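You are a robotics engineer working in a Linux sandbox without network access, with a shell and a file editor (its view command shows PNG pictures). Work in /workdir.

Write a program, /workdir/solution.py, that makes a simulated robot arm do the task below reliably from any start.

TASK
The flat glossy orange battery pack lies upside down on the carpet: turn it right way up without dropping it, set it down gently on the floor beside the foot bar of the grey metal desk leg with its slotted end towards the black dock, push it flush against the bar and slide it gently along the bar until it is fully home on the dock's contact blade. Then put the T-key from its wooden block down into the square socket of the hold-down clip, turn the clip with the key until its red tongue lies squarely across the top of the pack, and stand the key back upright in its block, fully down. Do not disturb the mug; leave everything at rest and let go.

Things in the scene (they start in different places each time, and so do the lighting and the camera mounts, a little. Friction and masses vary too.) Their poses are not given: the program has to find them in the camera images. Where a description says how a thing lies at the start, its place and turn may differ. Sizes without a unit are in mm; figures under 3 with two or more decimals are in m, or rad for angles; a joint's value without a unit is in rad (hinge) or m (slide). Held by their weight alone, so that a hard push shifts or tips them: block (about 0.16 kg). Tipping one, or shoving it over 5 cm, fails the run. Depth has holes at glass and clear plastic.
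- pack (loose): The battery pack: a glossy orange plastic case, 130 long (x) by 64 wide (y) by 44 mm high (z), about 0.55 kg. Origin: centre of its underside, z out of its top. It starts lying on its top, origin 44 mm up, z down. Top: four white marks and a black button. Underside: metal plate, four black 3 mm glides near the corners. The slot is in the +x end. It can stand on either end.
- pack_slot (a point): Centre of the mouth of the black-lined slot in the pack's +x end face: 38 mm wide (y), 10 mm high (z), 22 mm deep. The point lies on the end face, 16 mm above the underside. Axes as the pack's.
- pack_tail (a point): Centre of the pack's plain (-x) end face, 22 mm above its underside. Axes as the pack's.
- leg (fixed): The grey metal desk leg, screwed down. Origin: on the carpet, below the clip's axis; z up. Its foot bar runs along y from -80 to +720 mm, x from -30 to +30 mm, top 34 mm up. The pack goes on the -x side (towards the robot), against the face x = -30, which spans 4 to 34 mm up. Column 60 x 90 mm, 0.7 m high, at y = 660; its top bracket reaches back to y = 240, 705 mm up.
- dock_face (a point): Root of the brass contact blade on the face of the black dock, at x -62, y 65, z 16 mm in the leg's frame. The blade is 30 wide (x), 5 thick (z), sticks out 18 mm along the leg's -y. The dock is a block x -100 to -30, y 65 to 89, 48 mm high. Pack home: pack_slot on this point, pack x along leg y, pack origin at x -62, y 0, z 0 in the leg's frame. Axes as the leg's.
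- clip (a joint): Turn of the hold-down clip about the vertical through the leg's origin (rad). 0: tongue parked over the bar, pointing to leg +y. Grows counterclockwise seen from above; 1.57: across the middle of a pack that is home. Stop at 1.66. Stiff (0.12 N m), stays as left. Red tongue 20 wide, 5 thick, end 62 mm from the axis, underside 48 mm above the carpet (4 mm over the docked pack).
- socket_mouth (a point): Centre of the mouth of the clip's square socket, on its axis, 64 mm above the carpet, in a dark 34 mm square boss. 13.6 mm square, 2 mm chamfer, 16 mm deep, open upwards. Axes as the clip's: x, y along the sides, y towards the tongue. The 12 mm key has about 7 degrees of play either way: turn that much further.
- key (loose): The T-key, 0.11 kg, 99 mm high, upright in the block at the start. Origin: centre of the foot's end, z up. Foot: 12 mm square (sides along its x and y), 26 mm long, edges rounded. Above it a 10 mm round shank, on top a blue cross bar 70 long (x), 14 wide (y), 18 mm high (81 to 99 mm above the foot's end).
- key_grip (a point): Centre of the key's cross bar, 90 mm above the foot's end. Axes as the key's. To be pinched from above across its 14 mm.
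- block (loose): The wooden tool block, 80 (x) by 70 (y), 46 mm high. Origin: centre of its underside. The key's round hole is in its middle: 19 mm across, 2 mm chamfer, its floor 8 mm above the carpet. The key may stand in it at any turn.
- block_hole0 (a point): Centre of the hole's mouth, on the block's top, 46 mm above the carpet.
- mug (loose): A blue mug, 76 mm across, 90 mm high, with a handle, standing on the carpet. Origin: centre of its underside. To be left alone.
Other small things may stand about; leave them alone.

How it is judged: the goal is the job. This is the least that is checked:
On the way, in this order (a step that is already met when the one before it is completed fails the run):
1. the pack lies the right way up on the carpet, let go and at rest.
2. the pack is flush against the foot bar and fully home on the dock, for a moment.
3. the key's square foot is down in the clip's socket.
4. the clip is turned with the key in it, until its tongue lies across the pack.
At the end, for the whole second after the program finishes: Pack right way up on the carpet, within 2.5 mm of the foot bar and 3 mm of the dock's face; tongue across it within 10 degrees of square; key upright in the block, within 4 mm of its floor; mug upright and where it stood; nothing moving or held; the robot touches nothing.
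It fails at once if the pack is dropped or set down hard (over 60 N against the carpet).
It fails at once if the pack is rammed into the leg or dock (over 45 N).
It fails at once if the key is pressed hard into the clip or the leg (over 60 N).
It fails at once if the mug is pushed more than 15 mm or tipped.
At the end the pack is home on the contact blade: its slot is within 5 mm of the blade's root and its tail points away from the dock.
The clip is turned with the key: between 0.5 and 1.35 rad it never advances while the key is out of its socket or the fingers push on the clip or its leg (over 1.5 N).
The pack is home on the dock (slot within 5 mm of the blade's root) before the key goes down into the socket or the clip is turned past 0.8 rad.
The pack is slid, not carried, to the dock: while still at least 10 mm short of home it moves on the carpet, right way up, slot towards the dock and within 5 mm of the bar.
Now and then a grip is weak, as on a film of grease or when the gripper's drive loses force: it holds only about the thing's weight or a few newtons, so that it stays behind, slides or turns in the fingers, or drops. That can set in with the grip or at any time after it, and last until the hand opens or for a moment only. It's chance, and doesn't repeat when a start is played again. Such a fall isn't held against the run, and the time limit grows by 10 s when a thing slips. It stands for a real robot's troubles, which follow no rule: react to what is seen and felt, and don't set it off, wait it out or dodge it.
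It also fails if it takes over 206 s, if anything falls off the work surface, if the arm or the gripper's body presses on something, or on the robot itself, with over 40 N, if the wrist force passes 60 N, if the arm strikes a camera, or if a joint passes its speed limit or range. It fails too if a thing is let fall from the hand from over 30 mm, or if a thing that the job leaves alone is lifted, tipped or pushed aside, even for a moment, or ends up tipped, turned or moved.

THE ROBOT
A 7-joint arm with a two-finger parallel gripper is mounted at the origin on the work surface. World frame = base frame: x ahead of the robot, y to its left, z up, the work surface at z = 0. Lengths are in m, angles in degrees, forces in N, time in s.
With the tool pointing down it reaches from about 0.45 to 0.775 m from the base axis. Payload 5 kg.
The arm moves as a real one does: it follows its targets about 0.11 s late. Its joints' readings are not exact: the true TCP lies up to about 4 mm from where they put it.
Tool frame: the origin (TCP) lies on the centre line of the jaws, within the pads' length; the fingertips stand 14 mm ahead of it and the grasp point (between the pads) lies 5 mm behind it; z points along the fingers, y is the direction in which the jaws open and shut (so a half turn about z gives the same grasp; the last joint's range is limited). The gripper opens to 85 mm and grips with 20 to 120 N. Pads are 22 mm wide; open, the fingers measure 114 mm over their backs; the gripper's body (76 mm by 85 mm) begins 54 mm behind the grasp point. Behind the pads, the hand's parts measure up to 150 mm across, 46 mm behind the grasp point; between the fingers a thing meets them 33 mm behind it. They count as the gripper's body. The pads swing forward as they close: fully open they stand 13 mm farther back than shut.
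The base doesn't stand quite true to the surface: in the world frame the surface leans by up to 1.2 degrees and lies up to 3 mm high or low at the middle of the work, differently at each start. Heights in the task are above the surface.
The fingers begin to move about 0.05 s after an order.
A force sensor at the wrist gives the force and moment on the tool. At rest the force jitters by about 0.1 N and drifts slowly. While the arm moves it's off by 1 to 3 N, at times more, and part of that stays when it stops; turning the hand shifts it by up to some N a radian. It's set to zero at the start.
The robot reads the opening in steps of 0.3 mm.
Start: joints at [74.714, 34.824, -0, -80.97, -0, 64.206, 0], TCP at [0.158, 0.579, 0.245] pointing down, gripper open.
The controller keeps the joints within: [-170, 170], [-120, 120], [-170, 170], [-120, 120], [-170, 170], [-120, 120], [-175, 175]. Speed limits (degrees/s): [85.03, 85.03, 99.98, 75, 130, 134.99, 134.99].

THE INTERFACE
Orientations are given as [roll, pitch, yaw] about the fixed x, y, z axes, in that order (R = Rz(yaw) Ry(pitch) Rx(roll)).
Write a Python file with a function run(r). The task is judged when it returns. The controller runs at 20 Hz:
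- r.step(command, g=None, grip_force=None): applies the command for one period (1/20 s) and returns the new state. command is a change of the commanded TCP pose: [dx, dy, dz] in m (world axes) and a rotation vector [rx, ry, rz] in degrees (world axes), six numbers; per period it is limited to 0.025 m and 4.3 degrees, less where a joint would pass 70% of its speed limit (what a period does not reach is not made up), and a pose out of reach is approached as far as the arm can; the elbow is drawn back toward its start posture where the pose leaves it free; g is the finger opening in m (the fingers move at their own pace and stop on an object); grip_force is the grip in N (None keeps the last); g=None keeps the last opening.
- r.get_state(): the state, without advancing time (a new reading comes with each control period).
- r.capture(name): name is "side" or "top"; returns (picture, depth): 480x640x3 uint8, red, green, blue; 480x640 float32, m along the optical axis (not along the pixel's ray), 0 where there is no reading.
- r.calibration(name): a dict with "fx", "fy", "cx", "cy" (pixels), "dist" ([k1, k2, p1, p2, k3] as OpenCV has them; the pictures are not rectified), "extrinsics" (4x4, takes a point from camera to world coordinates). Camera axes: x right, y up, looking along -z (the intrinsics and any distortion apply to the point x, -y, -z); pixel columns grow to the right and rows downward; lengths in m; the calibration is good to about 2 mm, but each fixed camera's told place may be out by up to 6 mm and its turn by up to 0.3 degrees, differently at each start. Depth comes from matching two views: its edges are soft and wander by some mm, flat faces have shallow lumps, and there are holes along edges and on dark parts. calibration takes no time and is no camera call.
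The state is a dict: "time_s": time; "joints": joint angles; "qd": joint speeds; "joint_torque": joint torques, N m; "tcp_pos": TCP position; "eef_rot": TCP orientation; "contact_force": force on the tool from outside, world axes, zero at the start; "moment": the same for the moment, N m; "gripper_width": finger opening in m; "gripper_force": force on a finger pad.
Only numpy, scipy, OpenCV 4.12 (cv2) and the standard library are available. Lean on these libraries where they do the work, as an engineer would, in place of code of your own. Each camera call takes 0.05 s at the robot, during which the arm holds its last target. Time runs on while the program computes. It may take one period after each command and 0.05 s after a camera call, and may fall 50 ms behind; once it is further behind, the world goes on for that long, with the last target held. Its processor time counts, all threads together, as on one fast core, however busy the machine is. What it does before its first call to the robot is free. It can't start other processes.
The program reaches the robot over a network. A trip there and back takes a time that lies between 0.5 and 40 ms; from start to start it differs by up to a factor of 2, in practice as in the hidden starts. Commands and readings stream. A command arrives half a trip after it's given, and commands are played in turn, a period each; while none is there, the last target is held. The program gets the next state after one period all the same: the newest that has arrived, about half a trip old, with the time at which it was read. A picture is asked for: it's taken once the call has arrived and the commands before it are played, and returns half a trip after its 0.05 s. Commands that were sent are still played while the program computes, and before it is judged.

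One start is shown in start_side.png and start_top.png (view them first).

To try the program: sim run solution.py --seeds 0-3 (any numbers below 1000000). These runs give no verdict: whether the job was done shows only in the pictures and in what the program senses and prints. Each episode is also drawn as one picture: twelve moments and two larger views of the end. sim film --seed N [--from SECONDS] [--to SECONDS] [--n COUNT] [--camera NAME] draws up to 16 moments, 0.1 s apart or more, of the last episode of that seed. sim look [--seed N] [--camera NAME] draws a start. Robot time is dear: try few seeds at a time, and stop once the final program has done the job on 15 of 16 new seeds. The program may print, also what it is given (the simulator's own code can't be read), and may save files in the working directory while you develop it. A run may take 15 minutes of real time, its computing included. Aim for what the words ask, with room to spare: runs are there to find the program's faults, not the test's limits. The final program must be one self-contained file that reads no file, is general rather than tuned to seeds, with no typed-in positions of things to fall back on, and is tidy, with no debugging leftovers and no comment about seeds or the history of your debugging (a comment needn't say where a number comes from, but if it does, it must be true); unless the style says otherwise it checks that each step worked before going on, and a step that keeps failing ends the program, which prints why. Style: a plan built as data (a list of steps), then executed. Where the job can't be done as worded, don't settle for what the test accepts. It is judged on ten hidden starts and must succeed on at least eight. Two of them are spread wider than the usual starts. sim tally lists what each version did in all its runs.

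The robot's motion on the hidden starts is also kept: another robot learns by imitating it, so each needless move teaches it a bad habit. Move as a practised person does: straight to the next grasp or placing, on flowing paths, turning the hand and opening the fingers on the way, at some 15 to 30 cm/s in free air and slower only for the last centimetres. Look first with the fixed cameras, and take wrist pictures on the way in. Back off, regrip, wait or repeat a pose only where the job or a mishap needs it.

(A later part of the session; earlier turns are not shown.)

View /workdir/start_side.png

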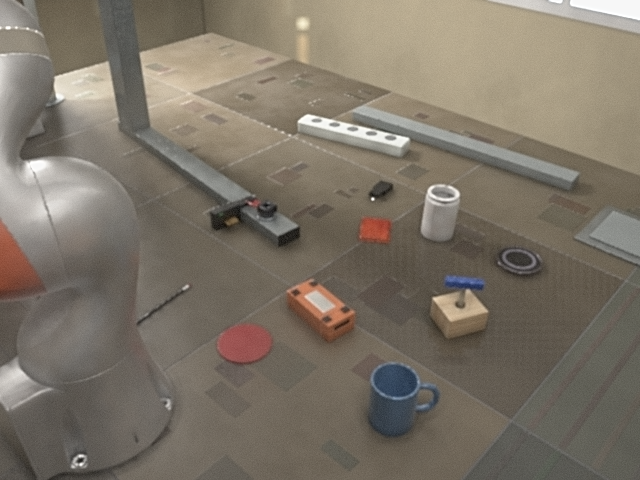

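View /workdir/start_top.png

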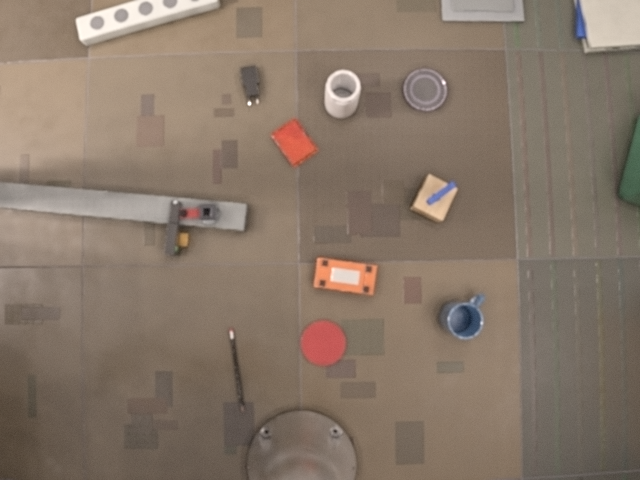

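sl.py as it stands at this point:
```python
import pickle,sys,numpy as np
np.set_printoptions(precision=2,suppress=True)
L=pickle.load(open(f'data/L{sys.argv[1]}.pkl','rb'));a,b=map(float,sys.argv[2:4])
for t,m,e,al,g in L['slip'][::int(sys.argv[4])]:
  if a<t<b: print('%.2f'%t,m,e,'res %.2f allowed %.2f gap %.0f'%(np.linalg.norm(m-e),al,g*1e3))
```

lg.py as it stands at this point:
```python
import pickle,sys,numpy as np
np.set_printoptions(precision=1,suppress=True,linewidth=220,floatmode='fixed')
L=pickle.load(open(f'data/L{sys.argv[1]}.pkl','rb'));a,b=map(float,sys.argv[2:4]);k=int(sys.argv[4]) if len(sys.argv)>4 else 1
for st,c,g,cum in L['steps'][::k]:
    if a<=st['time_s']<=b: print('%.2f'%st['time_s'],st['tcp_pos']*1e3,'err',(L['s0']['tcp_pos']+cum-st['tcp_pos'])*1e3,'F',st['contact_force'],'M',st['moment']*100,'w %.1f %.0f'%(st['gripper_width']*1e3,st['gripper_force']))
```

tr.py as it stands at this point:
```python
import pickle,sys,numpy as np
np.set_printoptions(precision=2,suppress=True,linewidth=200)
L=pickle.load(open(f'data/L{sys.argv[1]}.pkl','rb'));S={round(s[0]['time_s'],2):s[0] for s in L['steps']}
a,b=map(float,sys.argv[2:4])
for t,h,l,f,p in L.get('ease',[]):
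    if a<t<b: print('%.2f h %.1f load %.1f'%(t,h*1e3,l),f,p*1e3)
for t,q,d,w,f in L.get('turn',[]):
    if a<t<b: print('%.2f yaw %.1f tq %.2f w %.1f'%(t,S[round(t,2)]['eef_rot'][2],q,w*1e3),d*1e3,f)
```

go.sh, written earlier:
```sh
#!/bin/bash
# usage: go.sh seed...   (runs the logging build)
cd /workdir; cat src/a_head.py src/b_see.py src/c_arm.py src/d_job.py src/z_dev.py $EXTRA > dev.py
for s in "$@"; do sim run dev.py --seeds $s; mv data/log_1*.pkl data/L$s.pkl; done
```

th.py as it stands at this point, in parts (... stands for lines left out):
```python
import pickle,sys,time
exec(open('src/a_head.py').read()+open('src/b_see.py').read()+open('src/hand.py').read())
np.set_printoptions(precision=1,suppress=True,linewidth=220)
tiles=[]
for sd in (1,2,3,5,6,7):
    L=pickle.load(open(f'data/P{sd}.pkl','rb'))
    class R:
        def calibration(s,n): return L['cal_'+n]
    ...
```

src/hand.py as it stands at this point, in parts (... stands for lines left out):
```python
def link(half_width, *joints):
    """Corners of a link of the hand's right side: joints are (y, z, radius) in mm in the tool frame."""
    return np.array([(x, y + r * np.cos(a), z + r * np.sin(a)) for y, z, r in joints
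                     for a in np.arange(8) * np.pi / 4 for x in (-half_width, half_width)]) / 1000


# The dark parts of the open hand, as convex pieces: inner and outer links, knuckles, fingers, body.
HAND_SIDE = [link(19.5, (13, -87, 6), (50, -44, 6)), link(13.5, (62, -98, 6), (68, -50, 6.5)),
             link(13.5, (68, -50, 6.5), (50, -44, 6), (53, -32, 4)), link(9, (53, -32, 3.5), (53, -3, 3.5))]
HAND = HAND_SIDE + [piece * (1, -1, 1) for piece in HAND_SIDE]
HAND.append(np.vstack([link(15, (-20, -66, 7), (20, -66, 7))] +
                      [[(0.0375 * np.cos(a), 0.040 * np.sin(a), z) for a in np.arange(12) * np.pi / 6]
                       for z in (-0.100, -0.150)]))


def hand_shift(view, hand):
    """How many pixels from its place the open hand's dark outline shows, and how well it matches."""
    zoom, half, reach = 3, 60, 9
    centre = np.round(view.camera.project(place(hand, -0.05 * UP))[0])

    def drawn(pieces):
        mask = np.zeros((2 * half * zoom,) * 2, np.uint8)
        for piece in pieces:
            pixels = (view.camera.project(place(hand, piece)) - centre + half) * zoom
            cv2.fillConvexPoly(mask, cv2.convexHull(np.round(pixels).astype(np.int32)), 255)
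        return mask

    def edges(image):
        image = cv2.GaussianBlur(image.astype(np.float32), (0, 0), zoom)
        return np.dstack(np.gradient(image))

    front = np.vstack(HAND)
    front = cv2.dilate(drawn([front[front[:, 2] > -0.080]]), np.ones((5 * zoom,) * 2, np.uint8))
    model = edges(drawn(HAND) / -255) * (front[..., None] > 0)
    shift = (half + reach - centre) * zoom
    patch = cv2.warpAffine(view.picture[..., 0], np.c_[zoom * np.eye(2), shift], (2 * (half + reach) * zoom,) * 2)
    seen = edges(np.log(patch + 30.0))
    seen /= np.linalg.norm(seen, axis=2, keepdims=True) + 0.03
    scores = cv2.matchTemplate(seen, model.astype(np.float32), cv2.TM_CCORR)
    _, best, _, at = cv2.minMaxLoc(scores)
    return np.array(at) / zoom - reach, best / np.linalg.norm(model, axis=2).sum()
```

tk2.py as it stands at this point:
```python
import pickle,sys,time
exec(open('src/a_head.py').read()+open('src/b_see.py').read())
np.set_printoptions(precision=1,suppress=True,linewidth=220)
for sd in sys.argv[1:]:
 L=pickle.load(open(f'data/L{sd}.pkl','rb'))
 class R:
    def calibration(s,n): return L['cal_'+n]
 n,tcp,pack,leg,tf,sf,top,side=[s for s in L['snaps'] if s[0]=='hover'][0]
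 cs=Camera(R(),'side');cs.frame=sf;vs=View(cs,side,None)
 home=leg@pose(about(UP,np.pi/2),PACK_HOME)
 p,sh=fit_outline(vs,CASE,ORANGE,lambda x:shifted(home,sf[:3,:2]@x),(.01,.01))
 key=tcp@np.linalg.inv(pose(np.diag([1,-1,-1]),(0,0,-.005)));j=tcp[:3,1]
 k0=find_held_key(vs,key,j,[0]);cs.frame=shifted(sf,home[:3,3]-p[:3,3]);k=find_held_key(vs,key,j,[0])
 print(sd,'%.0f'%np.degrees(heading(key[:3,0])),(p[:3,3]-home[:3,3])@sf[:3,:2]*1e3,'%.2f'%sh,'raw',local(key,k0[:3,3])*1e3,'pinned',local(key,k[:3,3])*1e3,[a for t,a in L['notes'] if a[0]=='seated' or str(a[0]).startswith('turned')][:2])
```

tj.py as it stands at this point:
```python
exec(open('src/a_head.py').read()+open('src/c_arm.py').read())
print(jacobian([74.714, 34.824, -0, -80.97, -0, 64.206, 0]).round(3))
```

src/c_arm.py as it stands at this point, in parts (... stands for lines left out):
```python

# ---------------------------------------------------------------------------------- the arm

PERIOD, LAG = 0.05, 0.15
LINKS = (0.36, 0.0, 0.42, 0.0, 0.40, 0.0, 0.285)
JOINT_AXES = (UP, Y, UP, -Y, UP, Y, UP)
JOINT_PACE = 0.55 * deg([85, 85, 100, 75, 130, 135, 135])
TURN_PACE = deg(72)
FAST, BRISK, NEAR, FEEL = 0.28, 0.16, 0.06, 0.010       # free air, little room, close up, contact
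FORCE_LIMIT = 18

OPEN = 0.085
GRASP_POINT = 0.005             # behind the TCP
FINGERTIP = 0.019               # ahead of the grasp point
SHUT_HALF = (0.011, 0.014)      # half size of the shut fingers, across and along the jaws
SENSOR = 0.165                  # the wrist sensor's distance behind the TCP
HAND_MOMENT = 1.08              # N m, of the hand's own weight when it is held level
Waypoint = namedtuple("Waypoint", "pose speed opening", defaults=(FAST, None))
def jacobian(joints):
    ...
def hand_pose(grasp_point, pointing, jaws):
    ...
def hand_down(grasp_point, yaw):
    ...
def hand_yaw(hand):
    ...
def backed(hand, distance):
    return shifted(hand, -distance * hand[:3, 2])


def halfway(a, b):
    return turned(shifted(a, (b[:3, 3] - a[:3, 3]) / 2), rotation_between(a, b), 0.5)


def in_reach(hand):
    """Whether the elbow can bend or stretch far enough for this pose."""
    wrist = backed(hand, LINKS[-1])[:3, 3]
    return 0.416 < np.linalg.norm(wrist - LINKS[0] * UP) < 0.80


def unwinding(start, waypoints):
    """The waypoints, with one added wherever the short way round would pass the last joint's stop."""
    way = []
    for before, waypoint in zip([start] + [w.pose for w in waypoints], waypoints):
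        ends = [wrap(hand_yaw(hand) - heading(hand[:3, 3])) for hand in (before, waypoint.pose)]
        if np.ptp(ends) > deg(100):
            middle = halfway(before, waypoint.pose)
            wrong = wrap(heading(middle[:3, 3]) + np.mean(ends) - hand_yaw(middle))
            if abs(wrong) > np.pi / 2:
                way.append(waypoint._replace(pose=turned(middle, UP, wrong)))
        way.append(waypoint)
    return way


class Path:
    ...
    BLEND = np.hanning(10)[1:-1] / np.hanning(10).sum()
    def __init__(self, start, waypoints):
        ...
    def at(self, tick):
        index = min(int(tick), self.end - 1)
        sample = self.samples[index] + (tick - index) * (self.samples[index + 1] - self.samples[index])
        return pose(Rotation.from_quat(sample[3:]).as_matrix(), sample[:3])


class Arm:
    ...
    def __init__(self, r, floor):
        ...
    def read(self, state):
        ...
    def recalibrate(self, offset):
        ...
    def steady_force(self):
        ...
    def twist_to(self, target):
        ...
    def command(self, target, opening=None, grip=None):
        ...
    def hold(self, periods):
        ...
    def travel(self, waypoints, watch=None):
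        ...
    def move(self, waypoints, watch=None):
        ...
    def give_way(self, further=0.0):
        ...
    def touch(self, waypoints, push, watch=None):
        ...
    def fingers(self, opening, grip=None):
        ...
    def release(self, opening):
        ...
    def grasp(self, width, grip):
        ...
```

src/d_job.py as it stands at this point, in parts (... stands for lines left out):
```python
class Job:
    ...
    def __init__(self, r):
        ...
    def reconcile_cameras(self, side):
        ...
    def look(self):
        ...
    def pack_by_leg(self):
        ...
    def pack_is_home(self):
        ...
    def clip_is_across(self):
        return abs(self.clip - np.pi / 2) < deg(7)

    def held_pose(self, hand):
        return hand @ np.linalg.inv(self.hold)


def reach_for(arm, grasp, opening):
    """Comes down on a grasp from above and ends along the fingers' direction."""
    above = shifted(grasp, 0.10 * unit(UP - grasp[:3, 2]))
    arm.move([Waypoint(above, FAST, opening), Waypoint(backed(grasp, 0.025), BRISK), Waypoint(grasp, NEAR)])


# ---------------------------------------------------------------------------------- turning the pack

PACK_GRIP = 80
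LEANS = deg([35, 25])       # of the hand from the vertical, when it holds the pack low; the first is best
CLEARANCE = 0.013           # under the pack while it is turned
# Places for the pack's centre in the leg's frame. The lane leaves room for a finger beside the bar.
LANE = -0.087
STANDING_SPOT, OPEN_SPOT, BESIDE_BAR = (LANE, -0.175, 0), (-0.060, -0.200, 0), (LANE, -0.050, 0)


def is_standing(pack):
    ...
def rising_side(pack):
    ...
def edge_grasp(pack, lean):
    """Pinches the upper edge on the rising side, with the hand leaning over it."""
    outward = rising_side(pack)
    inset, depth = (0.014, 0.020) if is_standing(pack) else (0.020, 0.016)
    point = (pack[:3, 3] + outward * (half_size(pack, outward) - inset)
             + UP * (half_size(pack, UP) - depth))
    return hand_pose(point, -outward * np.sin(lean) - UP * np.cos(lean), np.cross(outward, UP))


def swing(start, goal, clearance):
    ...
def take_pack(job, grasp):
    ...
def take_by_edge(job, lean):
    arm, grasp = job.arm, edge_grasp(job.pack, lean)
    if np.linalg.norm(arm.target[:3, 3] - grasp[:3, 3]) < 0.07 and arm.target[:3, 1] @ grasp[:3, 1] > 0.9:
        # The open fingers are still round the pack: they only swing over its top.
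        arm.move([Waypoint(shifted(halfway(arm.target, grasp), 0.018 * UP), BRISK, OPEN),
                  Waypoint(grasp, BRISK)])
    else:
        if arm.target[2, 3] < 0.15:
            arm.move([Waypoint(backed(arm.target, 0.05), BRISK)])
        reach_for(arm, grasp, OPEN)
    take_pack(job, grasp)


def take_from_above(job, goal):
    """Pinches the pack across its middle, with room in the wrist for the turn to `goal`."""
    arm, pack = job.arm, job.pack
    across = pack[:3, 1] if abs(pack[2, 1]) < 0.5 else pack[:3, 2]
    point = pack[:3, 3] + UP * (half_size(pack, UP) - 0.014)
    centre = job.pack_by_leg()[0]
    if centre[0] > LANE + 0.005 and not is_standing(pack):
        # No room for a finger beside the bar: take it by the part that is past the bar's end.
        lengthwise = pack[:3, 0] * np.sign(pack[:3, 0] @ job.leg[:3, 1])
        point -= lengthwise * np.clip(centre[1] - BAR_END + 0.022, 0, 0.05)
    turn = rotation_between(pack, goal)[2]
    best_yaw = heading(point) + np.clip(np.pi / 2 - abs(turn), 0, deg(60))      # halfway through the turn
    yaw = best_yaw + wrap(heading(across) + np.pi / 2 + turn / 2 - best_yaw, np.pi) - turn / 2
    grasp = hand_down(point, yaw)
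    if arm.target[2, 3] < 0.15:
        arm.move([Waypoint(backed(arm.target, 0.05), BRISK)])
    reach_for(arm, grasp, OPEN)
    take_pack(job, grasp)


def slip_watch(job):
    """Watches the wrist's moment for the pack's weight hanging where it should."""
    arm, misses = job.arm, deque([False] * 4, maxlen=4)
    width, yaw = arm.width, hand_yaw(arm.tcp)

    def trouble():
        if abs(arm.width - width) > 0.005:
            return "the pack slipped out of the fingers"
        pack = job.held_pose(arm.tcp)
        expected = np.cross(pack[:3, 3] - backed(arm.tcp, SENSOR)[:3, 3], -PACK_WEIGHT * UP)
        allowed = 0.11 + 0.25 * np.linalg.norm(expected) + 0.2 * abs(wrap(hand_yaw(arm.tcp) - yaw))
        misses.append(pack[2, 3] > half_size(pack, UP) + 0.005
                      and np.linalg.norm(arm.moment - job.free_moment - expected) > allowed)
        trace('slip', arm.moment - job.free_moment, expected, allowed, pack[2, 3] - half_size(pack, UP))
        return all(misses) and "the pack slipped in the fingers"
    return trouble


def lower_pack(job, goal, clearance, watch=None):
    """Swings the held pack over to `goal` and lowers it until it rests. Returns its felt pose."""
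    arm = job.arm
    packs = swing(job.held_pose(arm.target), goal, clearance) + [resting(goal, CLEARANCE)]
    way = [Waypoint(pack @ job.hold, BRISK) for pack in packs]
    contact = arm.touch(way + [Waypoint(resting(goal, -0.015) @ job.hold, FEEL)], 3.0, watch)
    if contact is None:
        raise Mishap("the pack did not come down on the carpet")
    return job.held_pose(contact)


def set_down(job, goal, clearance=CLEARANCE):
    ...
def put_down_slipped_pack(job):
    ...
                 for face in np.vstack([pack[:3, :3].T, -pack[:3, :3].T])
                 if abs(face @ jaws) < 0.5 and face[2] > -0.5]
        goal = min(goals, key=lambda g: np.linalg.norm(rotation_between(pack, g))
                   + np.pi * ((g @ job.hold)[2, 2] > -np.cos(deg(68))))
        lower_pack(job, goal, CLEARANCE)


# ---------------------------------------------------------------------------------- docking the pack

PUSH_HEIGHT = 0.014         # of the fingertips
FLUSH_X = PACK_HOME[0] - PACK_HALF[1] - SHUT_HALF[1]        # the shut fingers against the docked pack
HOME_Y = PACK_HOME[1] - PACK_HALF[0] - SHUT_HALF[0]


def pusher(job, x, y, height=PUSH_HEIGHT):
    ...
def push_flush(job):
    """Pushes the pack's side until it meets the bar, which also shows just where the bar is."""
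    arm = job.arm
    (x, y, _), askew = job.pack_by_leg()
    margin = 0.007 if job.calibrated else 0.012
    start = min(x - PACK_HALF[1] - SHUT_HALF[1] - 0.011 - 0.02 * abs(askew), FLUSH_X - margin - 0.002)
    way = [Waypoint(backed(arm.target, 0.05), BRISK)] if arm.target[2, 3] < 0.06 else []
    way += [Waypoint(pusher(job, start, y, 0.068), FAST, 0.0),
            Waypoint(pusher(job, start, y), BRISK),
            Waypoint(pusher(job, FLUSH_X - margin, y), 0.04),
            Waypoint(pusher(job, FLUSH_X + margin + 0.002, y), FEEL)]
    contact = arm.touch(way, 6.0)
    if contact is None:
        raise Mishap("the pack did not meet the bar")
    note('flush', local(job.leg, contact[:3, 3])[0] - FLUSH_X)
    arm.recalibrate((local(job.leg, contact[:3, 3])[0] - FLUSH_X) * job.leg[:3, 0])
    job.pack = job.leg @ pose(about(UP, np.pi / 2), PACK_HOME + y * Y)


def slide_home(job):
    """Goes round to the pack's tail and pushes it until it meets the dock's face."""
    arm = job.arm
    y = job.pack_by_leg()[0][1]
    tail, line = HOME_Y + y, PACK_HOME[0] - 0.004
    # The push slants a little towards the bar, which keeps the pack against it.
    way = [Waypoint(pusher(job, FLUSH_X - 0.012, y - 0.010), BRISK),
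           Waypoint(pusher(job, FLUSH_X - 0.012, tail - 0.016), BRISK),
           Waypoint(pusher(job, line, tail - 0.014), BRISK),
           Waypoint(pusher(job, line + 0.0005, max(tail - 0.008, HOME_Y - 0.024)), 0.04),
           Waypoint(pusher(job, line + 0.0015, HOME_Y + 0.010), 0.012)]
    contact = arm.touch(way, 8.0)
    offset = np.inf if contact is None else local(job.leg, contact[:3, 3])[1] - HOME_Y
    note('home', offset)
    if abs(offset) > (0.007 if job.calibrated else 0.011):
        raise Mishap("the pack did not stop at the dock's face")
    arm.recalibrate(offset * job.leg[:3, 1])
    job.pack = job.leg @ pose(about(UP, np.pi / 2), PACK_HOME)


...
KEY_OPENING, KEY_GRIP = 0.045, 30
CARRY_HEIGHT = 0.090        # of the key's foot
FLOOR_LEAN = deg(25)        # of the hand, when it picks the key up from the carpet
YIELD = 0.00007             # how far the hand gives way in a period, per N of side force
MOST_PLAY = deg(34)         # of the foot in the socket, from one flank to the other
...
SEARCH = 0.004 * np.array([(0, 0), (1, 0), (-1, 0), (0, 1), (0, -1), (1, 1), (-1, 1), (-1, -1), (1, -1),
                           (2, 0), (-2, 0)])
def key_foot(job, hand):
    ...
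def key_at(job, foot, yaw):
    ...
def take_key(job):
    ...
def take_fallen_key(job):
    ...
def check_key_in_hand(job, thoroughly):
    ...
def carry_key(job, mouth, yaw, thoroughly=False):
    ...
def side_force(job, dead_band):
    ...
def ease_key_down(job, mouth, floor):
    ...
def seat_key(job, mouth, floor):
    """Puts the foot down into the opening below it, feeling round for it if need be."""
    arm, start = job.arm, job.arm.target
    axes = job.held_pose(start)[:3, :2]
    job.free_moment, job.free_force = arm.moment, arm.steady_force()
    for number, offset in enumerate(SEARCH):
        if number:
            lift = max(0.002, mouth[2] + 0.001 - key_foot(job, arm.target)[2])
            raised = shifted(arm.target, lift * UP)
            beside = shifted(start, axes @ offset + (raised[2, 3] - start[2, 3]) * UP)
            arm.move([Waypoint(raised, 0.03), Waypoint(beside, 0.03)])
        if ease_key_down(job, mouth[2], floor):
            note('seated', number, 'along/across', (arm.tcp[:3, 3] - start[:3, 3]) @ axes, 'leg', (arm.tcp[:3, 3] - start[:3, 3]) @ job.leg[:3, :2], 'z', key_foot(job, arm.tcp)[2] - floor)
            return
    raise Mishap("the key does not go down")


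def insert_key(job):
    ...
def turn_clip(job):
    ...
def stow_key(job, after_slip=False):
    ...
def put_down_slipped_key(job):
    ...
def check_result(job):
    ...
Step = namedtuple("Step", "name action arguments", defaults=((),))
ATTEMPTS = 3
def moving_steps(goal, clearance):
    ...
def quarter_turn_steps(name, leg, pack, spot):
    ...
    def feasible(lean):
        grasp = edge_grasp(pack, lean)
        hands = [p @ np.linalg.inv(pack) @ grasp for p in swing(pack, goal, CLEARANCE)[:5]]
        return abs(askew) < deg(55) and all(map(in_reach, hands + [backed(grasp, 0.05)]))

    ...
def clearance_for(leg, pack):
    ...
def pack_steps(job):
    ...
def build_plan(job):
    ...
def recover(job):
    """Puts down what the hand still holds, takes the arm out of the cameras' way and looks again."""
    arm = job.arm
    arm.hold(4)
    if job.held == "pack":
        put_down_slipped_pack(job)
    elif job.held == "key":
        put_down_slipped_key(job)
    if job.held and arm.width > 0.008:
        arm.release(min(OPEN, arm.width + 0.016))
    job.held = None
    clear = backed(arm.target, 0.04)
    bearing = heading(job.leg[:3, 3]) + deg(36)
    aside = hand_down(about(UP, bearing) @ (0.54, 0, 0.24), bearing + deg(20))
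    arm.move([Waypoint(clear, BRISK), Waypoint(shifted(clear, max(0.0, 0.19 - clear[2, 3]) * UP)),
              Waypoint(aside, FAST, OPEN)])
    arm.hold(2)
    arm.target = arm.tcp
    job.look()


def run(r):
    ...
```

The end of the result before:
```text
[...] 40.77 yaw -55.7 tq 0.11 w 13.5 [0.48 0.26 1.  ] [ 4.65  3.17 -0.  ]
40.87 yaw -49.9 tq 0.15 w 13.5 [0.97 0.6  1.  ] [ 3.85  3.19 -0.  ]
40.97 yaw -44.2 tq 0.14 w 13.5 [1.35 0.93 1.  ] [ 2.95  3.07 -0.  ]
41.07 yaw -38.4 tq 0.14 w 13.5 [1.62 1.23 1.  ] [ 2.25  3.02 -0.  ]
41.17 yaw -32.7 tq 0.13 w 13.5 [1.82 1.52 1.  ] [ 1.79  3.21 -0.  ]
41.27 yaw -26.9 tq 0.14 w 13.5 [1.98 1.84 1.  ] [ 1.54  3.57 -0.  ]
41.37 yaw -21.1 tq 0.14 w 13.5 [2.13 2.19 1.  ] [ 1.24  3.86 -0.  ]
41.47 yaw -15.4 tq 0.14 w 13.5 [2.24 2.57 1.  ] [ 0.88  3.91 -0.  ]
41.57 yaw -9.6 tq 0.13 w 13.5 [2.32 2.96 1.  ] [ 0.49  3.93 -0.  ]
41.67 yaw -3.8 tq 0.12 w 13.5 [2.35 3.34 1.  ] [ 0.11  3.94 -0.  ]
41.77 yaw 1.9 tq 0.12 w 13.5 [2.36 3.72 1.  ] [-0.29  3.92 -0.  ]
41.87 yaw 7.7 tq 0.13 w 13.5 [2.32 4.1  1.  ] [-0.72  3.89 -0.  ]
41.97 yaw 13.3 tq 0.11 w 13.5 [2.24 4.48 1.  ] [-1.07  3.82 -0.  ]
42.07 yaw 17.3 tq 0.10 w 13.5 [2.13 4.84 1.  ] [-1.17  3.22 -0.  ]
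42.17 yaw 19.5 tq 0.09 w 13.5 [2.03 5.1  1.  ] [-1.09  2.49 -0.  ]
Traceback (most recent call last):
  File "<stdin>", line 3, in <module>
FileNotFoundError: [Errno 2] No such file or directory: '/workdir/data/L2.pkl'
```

```bash
cd /workdir; python3 - <<'E'
h=open('src/hand.py').read()
a=h.index('HAND_SIDE = ');b=h.index('def hand_shift')
h=h[:a]+'''HAND = [link(18.5, (7, -87, 6), (50, -52, 6)), link(13, (48, -96, 6), (67, -49, 6)),
        link(12, (67, -49, 6), (50, -52, 6), (53, -40, 4)), link(6, (49, -32, 5.5), (49, -4.5, 5.5))]
HAND += [piece * (1, -1, 1) for piece in HAND]
HAND.append(np.vstack([link(12, (-20, -67, 7), (20, -67, 7)),
                       [(0.041 * np.cos(a), 0.041 * np.sin(a), z)
                        for a in np.arange(12) * np.pi / 6 for z in (-0.102, -0.150)]]))


'''+h[b:]
h=h.replace("inner and outer links, knuckles, fingers, body.","inner and outer links, knuckles, fingers, body.")
h+='''

def find_hand_offset(views, hand):
    """By how much the arm's reading of the open hand's place exceeds the cameras', or None."""
    middle = place(hand, -0.05 * UP)
    rows, shifts = [np.diag([20.0, 20, 150])], [np.zeros(3)]        # expected to be small, most of all in z
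    for view in views:
        shift, match = hand_shift(view, hand)
        note('hand', view.camera.name, '%.2f' % match)
        if match > 0.3:
            pixels = view.camera.project(middle + 0.001 * np.vstack([np.zeros(3), np.eye(3)]))
            rows.append((pixels[1:] - pixels[0]).T / 0.001)
            shifts.append(shift)
    offset, misfit = np.linalg.lstsq(np.vstack(rows), -np.hstack(shifts), rcond=None)[:2]
    note('hand offset', offset, '%.2f' % misfit[0])
    return offset if len(rows) == 3 and misfit[0] < 6 else None

'''
open('src/hand.py','w').write(h)
s=open('src/b_see.py').read();s+='\n'+h;open('src/b_see.py','w').write(s)

s=open('src/c_arm.py').read()
a=s.index('def in_reach');b=s.index('def unwinding')
s=s[:a]+'''def within_reach(hand):
    """The pose, moved away from the base if the elbow could not bend far enough for it."""
    wrist = backed(hand, LINKS[-1])[:3, 3] - LINKS[0] * UP
    least = np.sqrt(max(NEAREST_WRIST ** 2 - wrist[2] ** 2, 0))
    return shifted(hand, np.r_[wrist[:2], 0] * max(least / np.hypot(*wrist[:2]) - 1, 0))


'''+s[b:]
s=s.replace("TURN_PACE = deg(72)","NEAREST_WRIST = 0.420           # from the shoulder\nTURN_PACE = deg(72)")
s=s.replace("return pose(Rotation.from_quat(sample[3:]).as_matrix(), sample[:3])","return within_reach(pose(Rotation.from_quat(sample[3:]).as_matrix(), sample[:3]))")
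open('src/c_arm.py','w').write(s)

s=open('src/d_job.py').read()
a=s.index('def reach_for');b=s.index('# ---------------------------------------------------------------------------------- turning the pack')
s=s[:a]+'''def reach_for(job, grasp):
    """Comes down on a grasp from above and ends along the fingers' direction.

    The first time, both cameras look at the hand on its way in, to measure the arm's offset from them.
    """
    arm, upward = job.arm, unit(UP - grasp[:3, 2])
    way = [Waypoint(backed(arm.target, 0.05), BRISK)] if arm.target[2, 3] < 0.15 else []
    way.append(Waypoint(shifted(grasp, 0.10 * upward), FAST, OPEN))
    if not job.calibrated:
        if grasp[2, 2] > -np.cos(deg(20)):
            way.append(Waypoint(shifted(grasp, 0.055 * upward), BRISK))
        else:       # pointing straight down, the hand would be hidden under the wrist
            way[-1] = way[-1]._replace(pose=turned(shifted(grasp, 0.08 * UP), X, deg(-30)))
        arm.move(way)
        arm.hold(1)
        offset, way = find_hand_offset([job.top.view(), job.side.view()], arm.target), []
        job.calibrated = offset is not None
        if job.calibrated:
            arm.recalibrate(offset)
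    speed = NEAR if job.calibrated else 0.02
    arm.move(way + [Waypoint(backed(grasp, 0.025 if job.calibrated else 0.04), BRISK), Waypoint(grasp, speed)])


'''+s[b:]
s=s.replace('''        if arm.target[2, 3] < 0.15:
            arm.move([Waypoint(backed(arm.target, 0.05), BRISK)])
        reach_for(arm, grasp, OPEN)''','        reach_for(job, grasp)')
s=s.replace('''    if arm.target[2, 3] < 0.15:
        arm.move([Waypoint(backed(arm.target, 0.05), BRISK)])
    reach_for(arm, grasp, OPEN)''','    reach_for(job, grasp)').replace("reach_for(arm, grasp, OPEN)","reach_for(job, grasp)")
s=s.replace('''    arm, pack = job.arm, job.pack
    across''','''    pack = job.pack
    across''')
s=s.replace("PACK_GRIP = 80","PACK_GRIP = 100").replace("CLEARANCE = 0.013 ","CLEARANCE = 0.020 ")
s=s.replace("(0.014, 0.020) if is_standing(pack) else (0.020, 0.016)","(0.015, 0.024) if is_standing(pack) else (0.024, 0.017)")
s=s.replace("deque([False] * 4, maxlen=4)","deque([False] * 3, maxlen=3)")
a=s.index('def lower_pack');b=s.index('# ---------------------------------------------------------------------------------- docking')
s=s[:a]+'''def swing_pack(job, goal, clearance, watch=None):
    """Brings the held pack to just above `goal`."""
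    packs = swing(job.held_pose(job.arm.target), goal, clearance) + [resting(goal, CLEARANCE)]
    job.arm.move([Waypoint(pack @ job.hold, BRISK) for pack in packs], watch)


def see_held_pack(job, pivots=(0,)):
    """The held pack's pose as the side camera sees it, or None. It may have pivoted in the fingers."""
    hand, side = job.arm.target, job.side.view()
    starts = [job.held_pose(turned(hand, hand[:3, 1], pivot)) for pivot in pivots]
    starts = [pack for pack in starts if pack[2, 3] > half_size(pack, UP) - 0.025] or starts
    pack, share = max((fit_in_hand(side, CASE, ORANGE, start, hand[:3, 1]) for start in starts),
                      key=lambda fit: fit[1])
    note('held %.1f %.2f' % (np.degrees(rotation_between(job.held_pose(hand), pack) @ hand[:3, 1]), share), pack[:3, 3] - job.held_pose(hand)[:3, 3], 'gap', pack[2, 3] - half_size(pack, UP))
    return pack if share > 0.4 else None


def lower_pack(job, goal):
    """Looks how the pack sits in the fingers, levels it if need be, and lowers it until it rests."""
    arm = job.arm
    seen, expected = see_held_pack(job), job.held_pose(arm.target)
    way = [Waypoint(resting(goal, CLEARANCE - 0.001 if seen is None else 0.008), NEAR)]
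    if seen is not None:
        tilt = np.linalg.norm(rotation_between(expected, seen))
        if tilt > deg(15):
            raise Mishap("the pack has turned in the fingers")
        if tilt > deg(2.5) or abs(seen[2, 3] - expected[2, 3]) > 0.005:
            job.hold = np.linalg.inv(seen) @ arm.target
            way.insert(0, Waypoint(resting(goal, 0.014), NEAR))
    way.append(Waypoint(resting(goal, -0.014), FEEL))
    contact = arm.touch([w._replace(pose=w.pose @ job.hold) for w in way], 3.0)
    if contact is None:
        raise Mishap("the pack did not come down on the carpet")
    job.pack = resting(job.held_pose(contact))
    note('down', job.held_pose(contact)[:3, 3] - goal[:3, 3])


def set_down(job, goal, clearance=CLEARANCE):
    swing_pack(job, goal, clearance, slip_watch(job))
    lower_pack(job, goal)
    job.held = None
    job.arm.release(min(OPEN, job.arm.width + 0.014))
    snap(job, 'down')


def put_down_slipped_pack(job):
    """Finds how the pack now sits in the fingers, and sets it on the nearest face that it can."""
    arm = job.arm
    seen = see_held_pack(job, deg(np.arange(-72, 73, 12)))
    if seen is not None:
        job.hold = np.linalg.inv(seen) @ arm.target
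    pack, jaws = job.held_pose(arm.target), arm.target[:3, 1]
    if pack[2, 3] < half_size(pack, UP) + 0.004 and np.abs(pack[2, :3]).max() > np.cos(deg(4)):
        return      # it has stayed behind on the carpet
    goals = [resting(pose(aligning(face, UP) @ pack[:3, :3], pack[:3, 3]))
             for face in np.vstack([pack[:3, :3].T, -pack[:3, :3].T]) if abs(face @ jaws) < 0.5 and face[2] > -0.5]
    goal = min(goals, key=lambda g: np.linalg.norm(rotation_between(pack, g))
               + np.pi * ((g @ job.hold)[2, 2] > -np.cos(deg(68))))
    # It is turned back about its lowest edge, so that it is never far from being carried by the carpet.
    packs = swing(pack, goal, 0.005)[1:]
    arm.move([Waypoint(p @ job.hold, NEAR) for p in packs[:6]] + [Waypoint(p @ job.hold, 0.03) for p in packs[6:9]])
    way = [Waypoint(p @ job.hold, 0.015) for p in packs[9:]] + [Waypoint(resting(goal, -0.014) @ job.hold, FEEL)]
    arm.touch(way, 3.0)


'''+s[b:]
s=s.replace("return abs(askew) < deg(55) and all(map(in_reach, hands + [backed(grasp, 0.05)]))","""hands.append(backed(grasp, 0.025))
        return abs(askew) < deg(55) and all(np.allclose(within_reach(hand), hand, atol=0.002) for hand in hands)""")
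s=s.replace('''    if job.held == "pack":
        put_down''','''    if job.held == "pack" and arm.width > 0.035:
        put_down''')
s=s.replace("    margin = 0.007 if job.calibrated else 0.012","    margin = 0.007 if job.calibrated else 0.014").replace("(0.007 if job.calibrated else 0.011)","(0.008 if job.calibrated else 0.013)")
s=s.replace('''    for number, offset in enumerate(SEARCH):
        if number:
''','''    for number, offset in enumerate(SEARCH):
        if number == 1:     # the search begins on the side that the foot is pushed to
            axes = axes * np.copysign(1, side_force(job, 0) @ axes)
            note('hint', side_force(job, 0) @ job.held_pose(start)[:3, :2])
        if number:
''')
open('src/d_job.py','w').write(s)
E
rm src/hand.py; ./go.sh 2 3
```

```text
seed 2: ran (60.08 s, 0.21 s of it while the program computed)
  peaks (forces smoothed over 0.04 s; joint_speed as a share of its limit): {'wrist_N': 30.49, 'joint_speed': 0.59}
  printed:
    0.00 start [574.6 210.3   0. ] [452.1  81.   22. ] yaw -72 clip 4.8
    2.84 hand top 0.53
    2.84 hand side 0.39
    2.84 hand offset [-4.6 -9.7  1.4] 0.10
    7.22 held 0.3 0.82 [-1.1 -9.4  7.3] gap 27.2
    8.64 down [0.  0.  1.7]
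    14.27 held -0.9 0.61 [ -1.2 -10.4  12.9] gap 32.0
    15.58 down [-0.1  0.   3.5]
    19.37 flush -1.7
    23.97 home 3.3
    27.12 packhome 0.95 [-0.1  3.2 -0. ]
    30.48 inhand [-3.6 -0.   1.2] 0.8
    'insert the key' failed: the key found nothing to stand on.
    35.73 mishap
    35.93 inhand [-5.1 -0.   8.7] -0.4
    39.40 look [-61.9   3.3  22. ] [0.0, 0.0, 1.0] socket [575.3 212.1 138. ] clip -7.8
    45.52 turned play 16.3 [-1.7 -2.1  1. ]
    'stand the key in its block' failed: the hand met something on its way.
    45.88 mishap
    46.08 inhand [ 3.8 -0.   1. ] -0.3
    48.49 look [-61.7   3.2  22. ] [0.0, 0.0, 1.0] socket [575.6 211.6 138. ] clip 94.7
    53.98 inhand [ 0.4 -0.   0.6] -0.5
    57.27 seated 0 along/across [0.2 0.2] leg [0.3 0. ] z 0.3
    58.42 clip 95.6 [ 0.4  2.8 -0. ] key 1.00 [1.7 0.1 0. ]
    Done: the pack is docked and clipped, and the key is back in its block.
seed 2 drawn, picture: /workdir/pics/film_21_2.png
1 run
seed 3: ran (58.02 s, 0.53 s of it while the program computed)
  peaks (forces smoothed over 0.04 s; joint_speed as a share of its limit): {'wrist_N': 26.38, 'joint_speed': 0.59}
  printed:
    0.00 start [559.2 199.6   0. ] [584.  -11.4  22. ] yaw -65 clip 0.5
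    3.37 hand top 0.56
    3.37 hand side 0.49
    3.37 hand offset [ 0.6 -2.8  2.2] 0.60
    'stand it on end' failed: the pack slipped in the fingers.
    7.31 mishap
    7.51 held 0.1 0.85 [ 0.1 -6.3  5.6] gap 25.4
    12.78 look [ -82.7 -178.3   65. ] [-1.0, 0.0, 0.0] block [ 581.  -307.2   98. ] clip 0.4
    'lay it down' failed: the pack slipped in the fingers.
    16.67 mishap
    16.87 held -10.2 0.71 [  0.7  -8.4 -17.6] gap 0.6
    20.97 look [ -81.8 -164.5   65. ] [-1.0, 0.0, 0.0] block [ 580.9 -307.2   98. ] clip 0.5
    26.61 held -0.5 0.62 [ 0.2 -7.8  4.1] gap 23.6
    28.32 down [-0.  -0.1 -3.4]
    32.26 flush 0.6
    36.91 home 3.8
    39.71 packhome 0.96 [0.1 2.5 0. ]
    43.12 inhand [-0.8  0.   0.4] 0.4
    45.13 hint [168.1 431.4]
    47.33 seated 1 along/across [3.9 0. ] leg [ 0.1 -3.9] z 0.7
    49.48 turned play 16.3 [1.9 3.1 1. ]
    52.18 inhand [-1.8 -0.  -7.4] -0.4
    55.28 seated 0 along/across [0.1 0.1] leg [0.1 0. ] z 0.4
    56.43 clip 89.1 [0.1 2.9 0. ] key 0.96 [1.  2.1 0. ]
    Done: the pack is docked and clipped, and the key is back in its block.
seed 3 drawn, picture: /workdir/pics/film_22_3.png
1 run
```

```bash
cd /workdir; python3 sl.py 3 4.5 7.4 3;python3 sl.py 3 7.1 7.4 1; python3 lg.py 3 15.9 16.9;  python3 sl.py 3 16 17 1; python3 lg.py 3 49.3 52.2 2 | cut -c1-120; python3 tr.py 2 31 36 | awk 'NR%3==0'| cut -c1-80; python3 lg.py 2 32 33.5 3;  python3 lg.py 2 45 46
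```

```text
5.01 [-0.04 -0.01  0.06] [ 0.67  0.32 -0.  ] res 0.78 allowed 0.30 gap 0
5.16 [0.94 0.43 0.01] [ 0.67  0.32 -0.  ] res 0.29 allowed 0.30 gap 2
5.31 [0.9  0.38 0.03] [ 0.66  0.31 -0.  ] res 0.26 allowed 0.29 gap 10
5.46 [ 0.73  0.34 -0.  ] [ 0.59  0.28 -0.  ] res 0.16 allowed 0.28 gap 17
5.61 [ 0.62  0.3  -0.01] [ 0.5   0.25 -0.  ] res 0.13 allowed 0.26 gap 19
5.76 [ 0.5   0.26 -0.01] [ 0.42  0.21 -0.  ] res 0.10 allowed 0.24 gap 19
5.91 [0.38 0.21 0.  ] [ 0.33  0.18 -0.  ] res 0.06 allowed 0.22 gap 19
6.06 [ 0.25  0.18 -0.01] [ 0.24  0.16 -0.  ] res 0.03 allowed 0.21 gap 19
6.21 [ 0.12  0.14 -0.01] [ 0.14  0.13 -0.  ] res 0.03 allowed 0.19 gap 19
6.36 [-0.02  0.11 -0.01] [ 0.04  0.1  -0.  ] res 0.07 allowed 0.18 gap 19
6.51 [-0.18  0.07 -0.01] [-0.07  0.08  0.  ] res 0.12 allowed 0.18 gap 19
6.66 [-0.35  0.03 -0.02] [-0.19  0.05  0.  ] res 0.16 allowed 0.21 gap 19
6.81 [-0.53 -0.   -0.03] [-0.33  0.03  0.  ] res 0.21 allowed 0.25 gap 18
6.96 [-0.74 -0.03 -0.03] [-0.48  0.    0.  ] res 0.26 allowed 0.30 gap 18
7.11 [-0.97 -0.01 -0.01] [-0.64 -0.01  0.  ] res 0.33 allowed 0.35 gap 18
7.26 [-1.15  0.01  0.02] [-0.74 -0.02  0.  ] res 0.41 allowed 0.38 gap 19
7.11 [-0.97 -0.01 -0.01] [-0.64 -0.01  0.  ] res 0.33 allowed 0.35 gap 18
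7.16 [-1.04  0.    0.  ] [-0.68 -0.02  0.  ] res 0.36 allowed 0.36 gap 18
7.21 [-1.11  0.01  0.02] [-0.71 -0.02  0.  ] res 0.40 allowed 0.37 gap 19
7.26 [-1.15  0.01  0.02] [-0.74 -0.02  0.  ] res 0.41 allowed 0.38 gap 19
15.92 [479.0  19.3 104.3] err [-0.0  0.1 -0.2] F [0.1 1.7 4.8] M [27.0 -9.7  6.4] w 64.6 25
15.97 [479.1  19.3 104.3] err [-0.1  0.1 -0.2] F [-0.9  1.2  4.7] M [28.8  0.4 -4.1] w 64.6 25
16.02 [479.1  19.3 104.4] err [-0.1  0.1 -0.1] F [-1.3  2.5  8.5] M [-15.6   0.2  -1.5] w 63.7 66
16.07 [479.1  19.3 104.5] err [-0.1  0.1  0.0] F [-1.7  3.1  8.7] M [-10.4  14.6 -11.5] w 63.4 86
16.12 [479.1  19.4 104.4] err [-0.1  0.0  0.3] F [1.4 0.1 1.4] M [52.6  4.5 20.2] w 63.1 94
16.17 [479.1  19.4 104.5] err [-0.1 -0.0  0.5] F [ 1.0 -0.8 -2.9] M [115.9   1.5  19.1] w 63.1 93
16.22 [479.1  19.5 104.5] err [-0.1 -0.1  1.3] F [ 0.2 -0.5 -5.0] M [155.6  17.4   6.3] w 63.4 56
16.27 [479.0  19.4 104.9] err [-0.1 -0.0  3.2] F [ 0.4 -0.5 -5.1] M [155.9  17.0   7.1] w 63.4 51
16.32 [479.0  19.5 105.8] err [-0.1  0.2  5.7] F [ 0.2 -0.8 -5.6] M [154.4  19.1   5.9] w 63.4 50
16.37 [478.9  19.5 107.7] err [-0.1  0.7  8.0] F [-0.3 -1.0 -5.8] M [153.7  20.9   3.9] w 63.4 50
16.42 [478.8  19.7 110.6] err [-0.2  1.6  9.2] F [-1.2 -0.9 -5.6] M [150.8  20.7   3.1] w 63.4 48
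16.47 [478.6  20.4 114.3] err [-0.2  2.6  8.9] F [-0.5 -0.6 -5.4] M [136.4  24.0  -1.4] w 63.4 43
16.52 [478.5  21.5 118.1] err [-0.2  3.8  7.2] F [-1.2 -0.9 -4.2] M [122.8  27.3  -4.6] w 63.4 38
16.57 [478.3  23.0 121.3] err [-0.2  4.8  4.9] F [-0.4 -0.5 -2.5] M [108.3  27.5  -6.1] w 63.4 33
16.62 [478.1  25.0 123.5] err [-0.2  5.6  2.9] F [-0.7 -0.1 -1.9] M [97.0 25.1 -4.5] w 63.4 36
16.67 [477.9  27.2 124.7] err [ 0.1 -2.2 -1.3] F [-1.0  2.5 -6.3] M [216.6  26.3   1.8] w 61.7 115
16.72 [478.1  27.9 125.0] err [-0.1 -2.9 -1.7] F [ 0.8  1.6 -1.9] M [182.7   9.5  10.6] w 61.7 115
16.77 [478.2  26.1 124.4] err [-0.2 -1.1 -1.0] F [ 1.1 -0.7  5.6] M [ 18.5 -21.5  19.3] w 61.7 116
16.82 [478.2  25.0 124.2] err [-0.2  0.1 -0.8] F [ 0.3  1.5 17.3] M [-107.1  -21.2   13.4] w 61.7 117
16.87 [478.3  24.8 124.2] err [-0.3  0.2 -0.8] F [ 0.3  2.8 21.9] M [-164.9  -30.3   12.8] w 61.7 118
16.17 [ 0.27 -0.1   0.17] [ 0.77  0.07 -0.  ] res 0.55 allowed 0.30 gap 0
16.22 [0.66 0.06 0.03] [ 0.77  0.07 -0.  ] res 0.11 allowed 0.30 gap 0
16.27 [0.67 0.06 0.04] [ 0.77  0.07 -0.  ] res 0.11 allowed 0.30 gap 1
16.32 [0.65 0.08 0.03] [ 0.77  0.07 -0.  ] res 0.12 allowed 0.30 gap 2
16.37 [0.65 0.1  0.01] [ 0.77  0.07 -0.  ] res 0.13 allowed 0.30 gap 4
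16.42 [0.62 0.09 0.  ] [ 0.76  0.07 -0.  ] res 0.15 allowed 0.30 gap 6
16.47 [ 0.48  0.13 -0.04] [ 0.75  0.07 -0.  ] res 0.28 allowed 0.30 gap 10
16.52 [ 0.36  0.16 -0.07] [ 0.74  0.07 -0.  ] res 0.39 allowed 0.30 gap 13
16.57 [ 0.24  0.17 -0.08] [ 0.71  0.06 -0.  ] res 0.49 allowed 0.29 gap 16
16.62 [ 0.16  0.15 -0.07] [ 0.67  0.06 -0.  ] res 0.52 allowed 0.28 gap 17
49.33 [559.6 199.2 138.3] err [ 0.0  0.1 -0.0] F [ 0.2  1.9 -0.3] M [ 64.6   6.2 -12.7] w 13.5 24
49.43 [559.6 199.4 138.3] err [-0.1  0.1  0.0] F [ 0.0  2.1 -0.3] M [ 58.7   8.5 -11.9] w 13.5 24
49.53 [559.6 199.6 138.3] err [-0.0 -0.1  0.0] F [0.0 1.5 0.0] M [ 49.6   7.5 -12.0] w 13.5 24
49.63 [559.5 199.7 138.3] err [-0.0 -0.1  0.9] F [ 0.1  1.4 -1.9] M [ 48.6   8.6 -10.3] w 13.5 23
49.73 [559.4 199.6 139.2] err [ 0.1 -0.1  4.0] F [-0.1  0.6 -2.4] M [46.4 14.8 -3.8] w 13.5 23
49.83 [559.3 199.7 142.8] err [ 0.0 -0.1  8.4] F [-0.1  0.8 -3.1] M [39.5 12.5 -1.5] w 13.5 20
49.93 [559.2 199.5 150.2] err [-0.1 -1.2 12.3] F [ 0.0  0.3 -2.7] M [31.8  9.6 -0.3] w 13.5 20
50.03 [559.1 198.2 160.8] err [ 0.2 -8.2 11.7] F [-1.2  2.7 -0.6] M [60.5 11.3 -0.8] w 13.5 24
50.13 [559.3 190.5 170.7] err [  0.7 -20.3   6.4] F [-0.2  2.0 -0.4] M [12.3  3.5 -0.1] w 13.5 24
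50.23 [560.0 172.6 176.1] err [  0.9 -29.2   1.6] F [-0.4  0.9  0.1] M [8.7 2.0 0.4] w 13.5 24
50.33 [561.0 147.1 177.5] err [  1.0 -31.7   0.2] F [-0.6  0.1 -2.4] M [1.9 1.8 0.0] w 13.5 24
50.43 [562.1 119.4 177.7] err [  1.0 -31.9   0.0] F [-0.5 -0.8 -0.2] M [-1.1  1.6 -0.4] w 13.5 24
50.53 [563.2  91.4 177.6] err [  1.1 -32.0   0.0] F [-0.4 -1.0 -1.4] M [-1.0  1.7 -0.5] w 13.5 24
50.63 [564.3  63.4 177.6] err [  1.0 -31.9  -0.0] F [ 0.3 -0.2 -1.4] M [-1.2  1.8 -0.6] w 13.5 24
50.73 [565.4  35.4 177.6] err [  1.0 -31.9   0.0] F [-0.8 -1.1 -1.1] M [-1.1  1.5 -0.9] w 13.5 24
50.83 [566.5   7.5 177.6] err [  1.0 -32.0  -0.0] F [ 0.1 -1.2 -0.7] M [-1.0  2.4 -0.7] w 13.5 24
50.93 [567.6 -20.5 177.5] err [  1.0 -32.0   0.0] F [ 0.1  0.2 -1.0] M [-1.5  1.5 -0.1] w 13.5 24
51.03 [568.7 -48.4 177.5] err [  1.0 -32.0  -0.0] F [-0.2 -0.8 -1.0] M [-1.3  1.3  0.0] w 13.5 24
51.13 [569.7 -76.4 177.5] err [  1.1 -32.0   0.0] F [-0.4 -0.9 -0.0] M [-1.1  1.8 -0.1] w 13.5 24
51.23 [ 570.8 -104.4  177.5] err [  1.0 -32.0   0.0] F [-0.2 -0.9 -1.8] M [-0.9  1.5  0.1] w 13.5 24
51.33 [ 571.9 -132.4  177.4] err [  1.1 -32.0   0.0] F [-0.2 -1.2 -0.8] M [-1.6  1.9 -0.6] w 13.5 24
51.43 [ 573.0 -160.3  177.4] err [  1.0 -32.0   0.0] F [ 1.6 -0.3 -0.9] M [-1.5  2.0 -0.4] w 13.5 24
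51.53 [ 574.1 -188.4  177.3] err [  1.1 -32.0   0.1] F [ 0.4 -0.2 -1.8] M [-1.2  1.7 -0.7] w 13.5 24
51.63 [ 575.2 -216.3  177.3] err [  1.0 -32.0   0.0] F [-0.7 -0.5 -1.8] M [-1.6  1.6 -0.2] w 13.5 24
51.73 [ 576.3 -244.2  177.3] err [  1.0 -31.1  -0.5] F [ 0.1  0.1 -0.3] M [-1.9  2.2 -0.5] w 13.5 24
51.83 [ 577.3 -271.2  176.6] err [  0.8 -24.6  -4.0] F [ 1.2 -1.6  0.7] M [-8.1  1.5 -0.6] w 13.5 24
51.93 [ 578.2 -292.3  173.0] err [  0.5 -12.6  -8.2] F [ 0.7 -3.5  0.6] M [-15.3   1.0  -1.3] w 13.5 24
52.03 [ 578.6 -303.2  165.9] err [ 0.3 -3.2 -7.1] F [-0.1 -2.2 -1.2] M [-13.1   1.9  -0.7] w 13.5 24
52.13 [ 578.6 -306.0  159.8] err [ 0.2 -0.4 -2.4] F [-0.1 -1.2 -2.1] M [-4.6  1.9 -0.9] w 13.5 24
31.48 h 69.8 load 0.5 [ 0.01  0.   -0.  ] [574.61 210.39 154.84]
31.63 h 68.3 load 0.4 [-0.    0.01 -0.  ] [574.61 210.34 153.28]
31.78 h 66.5 load 0.6 [ 0.    0.02 -0.  ] [574.61 210.34 151.5 ]
31.93 h 64.7 load 0.3 [-0.03  0.01 -0.  ] [574.58 210.42 149.69]
32.08 h 62.9 load 1.8 [-0.04 -0.15  0.  ] [574.58 210.38 147.9 ]
32.23 h 61.1 load 0.5 [-0.01 -0.06  0.  ] [574.59 210.34 146.09]
32.38 h 59.3 load 0.5 [-0.03 -0.05  0.  ] [574.62 210.36 144.31]
32.53 h 57.5 load 0.5 [-0.01 -0.03  0.  ] [574.59 210.37 142.48]
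32.68 h 55.6 load 0.4 [-0.04 -0.05  0.  ] [574.54 210.33 140.65]
32.83 h 53.9 load 0.6 [-0.01 -0.06  0.  ] [574.57 210.37 138.87]
32.98 h 52.1 load 0.5 [-0.   -0.05  0.  ] [574.58 210.4  137.12]
33.13 h 50.3 load 0.3 [-0.04 -0.05  0.  ] [574.6  210.34 135.27]
33.28 h 48.5 load 0.2 [-0.02 -0.02  0.  ] [574.63 210.35 133.48]
33.43 h 46.8 load 3.0 [-0.26 -0.01  0.  ] [574.62 210.36 131.78]
33.58 h 46.3 load 0.6 [-0.03 -0.01  0.  ] [574.57 210.39 131.33]
33.73 h 46.3 load 0.4 [-0.02  0.01 -0.  ] [574.62 210.38 131.31]
33.88 h 45.8 load 3.0 [-0.26 -0.01  0.  ] [574.66 210.33 130.79]
34.03 h 45.1 load 3.1 [-0.31 -0.02  0.  ] [574.63 210.38 130.12]
34.18 h 44.7 load 0.6 [-0.03 -0.    0.  ] [574.58 210.36 129.72]
34.33 h 44.7 load 0.5 [-0.03  0.01 -0.  ] [574.64 210.38 129.66]
34.48 h 44.2 load 2.8 [-0.28 -0.01  0.  ] [574.64 210.39 129.15]
34.63 h 43.7 load 3.0 [-0.31 -0.03  0.  ] [574.7  210.39 128.65]
34.78 h 43.2 load 0.7 [-0.  0. -0.] [574.6  210.36 128.23]
34.93 h 43.0 load 0.3 [-0.02  0.   -0.  ] [574.62 210.37 128.03]
35.08 h 42.5 load 2.8 [-0.27 -0.04  0.  ] [574.67 210.36 127.51]
35.23 h 41.6 load 2.9 [-0.26 -0.02  0.  ] [574.65 210.38 126.58]
35.38 h 40.2 load 0.9 [ 0.02  0.03 -0.  ] [574.59 210.33 125.23]
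35.53 h 40.5 load 0.5 [ 0.01  0.   -0.  ] [574.6  210.39 125.52]
35.68 h 40.0 load 2.9 [-0.27 -0.02  0.  ] [574.63 210.35 125.01]
32.13 [567.7 201.9 152.5] err [ 0.0  0.1 -1.3] F [-1.4  0.3 -1.0] M [-4.0 -0.1 -0.8] w 13.8 13
32.28 [567.7 201.9 150.7] err [ 0.1  0.1 -1.3] F [-1.0  0.5 -1.0] M [-3.8 -0.6 -0.8] w 13.8 13
32.43 [567.7 202.0 149.0] err [ 0.0  0.0 -1.3] F [-1.4  0.3 -1.2] M [-4.3 -0.5 -0.4] w 13.8 13
32.58 [567.7 202.0 147.1] err [ 0.0  0.0 -1.3] F [-1.4  0.1 -1.0] M [-4.0 -0.6 -0.1] w 13.8 13
32.73 [567.7 202.0 145.4] err [ 0.0  0.1 -1.3] F [-1.4  0.2 -1.0] M [-3.8 -0.2 -0.6] w 13.8 13
32.88 [567.7 202.1 143.5] err [ 0.1  0.0 -1.3] F [-1.5  0.4 -1.3] M [-3.3  0.4 -0.1] w 13.8 13
33.03 [567.7 202.1 141.7] err [ 0.1  0.0 -1.3] F [-1.3  0.3 -0.9] M [-3.9  0.2 -0.2] w 13.8 13
33.18 [567.8 202.1 140.0] err [ 0.0  0.0 -1.4] F [-1.2  0.3 -1.0] M [-4.4  0.0 -0.5] w 13.8 13
33.33 [567.7 202.1 138.1] err [ 0.1  0.1 -1.3] F [-1.3  0.5 -1.0] M [-3.9 -0.4 -0.5] w 13.8 13
33.48 [567.8 202.1 136.4] err [-0.1  0.1  0.6] F [-1.2  0.3  1.6] M [-3.6  4.2 -0.7] w 13.8 14
45.02 [566.6 202.4 139.6] err [0.2 0.1 0.3] F [-1.4 -2.8 -6.3] M [-58.6  18.7 -15.1] w 13.5 30
45.08 [566.6 202.3 139.6] err [0.2 0.1 0.3] F [-1.4 -2.2 -6.2] M [-58.8  16.3 -14.7] w 13.5 30
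45.12 [566.6 202.1 139.6] err [0.2 0.1 0.3] F [-0.9 -1.9 -5.8] M [-58.7  13.4 -15.4] w 13.5 30
45.17 [566.6 202.1 139.6] err [0.2 0.1 0.3] F [-1.0 -2.3 -6.4] M [-58.9  10.6 -15.1] w 13.5 30
45.23 [566.6 202.0 139.6] err [0.2 0.2 0.3] F [-1.9 -2.5 -6.4] M [-58.8   7.4 -15.1] w 13.5 30
45.27 [566.6 201.9 139.6] err [0.2 0.1 0.3] F [-1.3 -2.3 -6.6] M [-55.7   5.5 -14.1] w 13.5 30
45.33 [566.6 201.9 139.6] err [0.2 0.1 0.3] F [-1.3 -1.6 -5.9] M [-54.9   7.8 -23.9] w 13.5 30
45.38 [566.5 201.8 139.6] err [0.2 0.1 0.3] F [-0.8 -2.0 -5.8] M [-50.6   9.9 -32.5] w 13.5 30
45.42 [566.5 201.7 139.6] err [0.2 0.2 0.3] F [-0.7 -1.7 -5.4] M [-44.3   9.6 -35.5] w 13.5 30
45.48 [566.6 201.7 139.6] err [0.1 0.2 0.3] F [-1.0 -1.4 -5.9] M [-36.3   9.5 -38.7] w 13.5 30
45.52 [566.6 201.6 139.6] err [0.1 0.2 0.3] F [-0.4 -1.6 -5.9] M [-34.1   4.1 -38.4] w 13.5 30
45.58 [566.6 201.6 139.6] err [0.1 0.3 0.3] F [-0.5 -1.5 -5.5] M [-32.9   5.5 -35.9] w 13.5 30
45.62 [566.5 201.7 139.6] err [0.2 0.2 0.5] F [-0.4 -1.4 -6.0] M [-31.5   4.2 -36.2] w 13.5 30
45.67 [566.5 201.6 139.6] err [0.2 0.2 1.2] F [-0.2 -1.4 -8.8] M [-30.0  -4.1 -32.3] w 13.5 30
45.73 [566.4 201.6 139.8] err [0.3 0.2 2.5] F [  1.0  -0.9 -17.8] M [-21.8 -28.7 -22.4] w 13.5 29
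45.77 [566.3 201.5 140.2] err [0.4 0.3 4.5] F [  1.4  -0.5 -22.0] M [-10.8 -51.3 -21.6] w 13.5 30
45.83 [566.2 201.5 141.5] err [0.4 0.3 6.7] F [  0.9  -0.2 -18.7] M [ -7.5 -49.1 -18.9] w 13.5 30
45.88 [566.3 201.5 143.8] err [ 0.0 -0.0 -3.3] F [  0.3  -1.0 -12.3] M [-12.5 -32.2 -14.1] w 13.5 31
45.92 [566.6 201.6 144.7] err [-0.3 -0.1 -4.2] F [-1.7 -1.5 11.5] M [-31.5  34.8 -10.1] w 13.5 34
45.98 [566.6 201.6 142.8] err [-0.3 -0.1 -2.3] F [-1.6 -1.2  7.7] M [-18.0  31.2 -11.8] w 13.5 34
```

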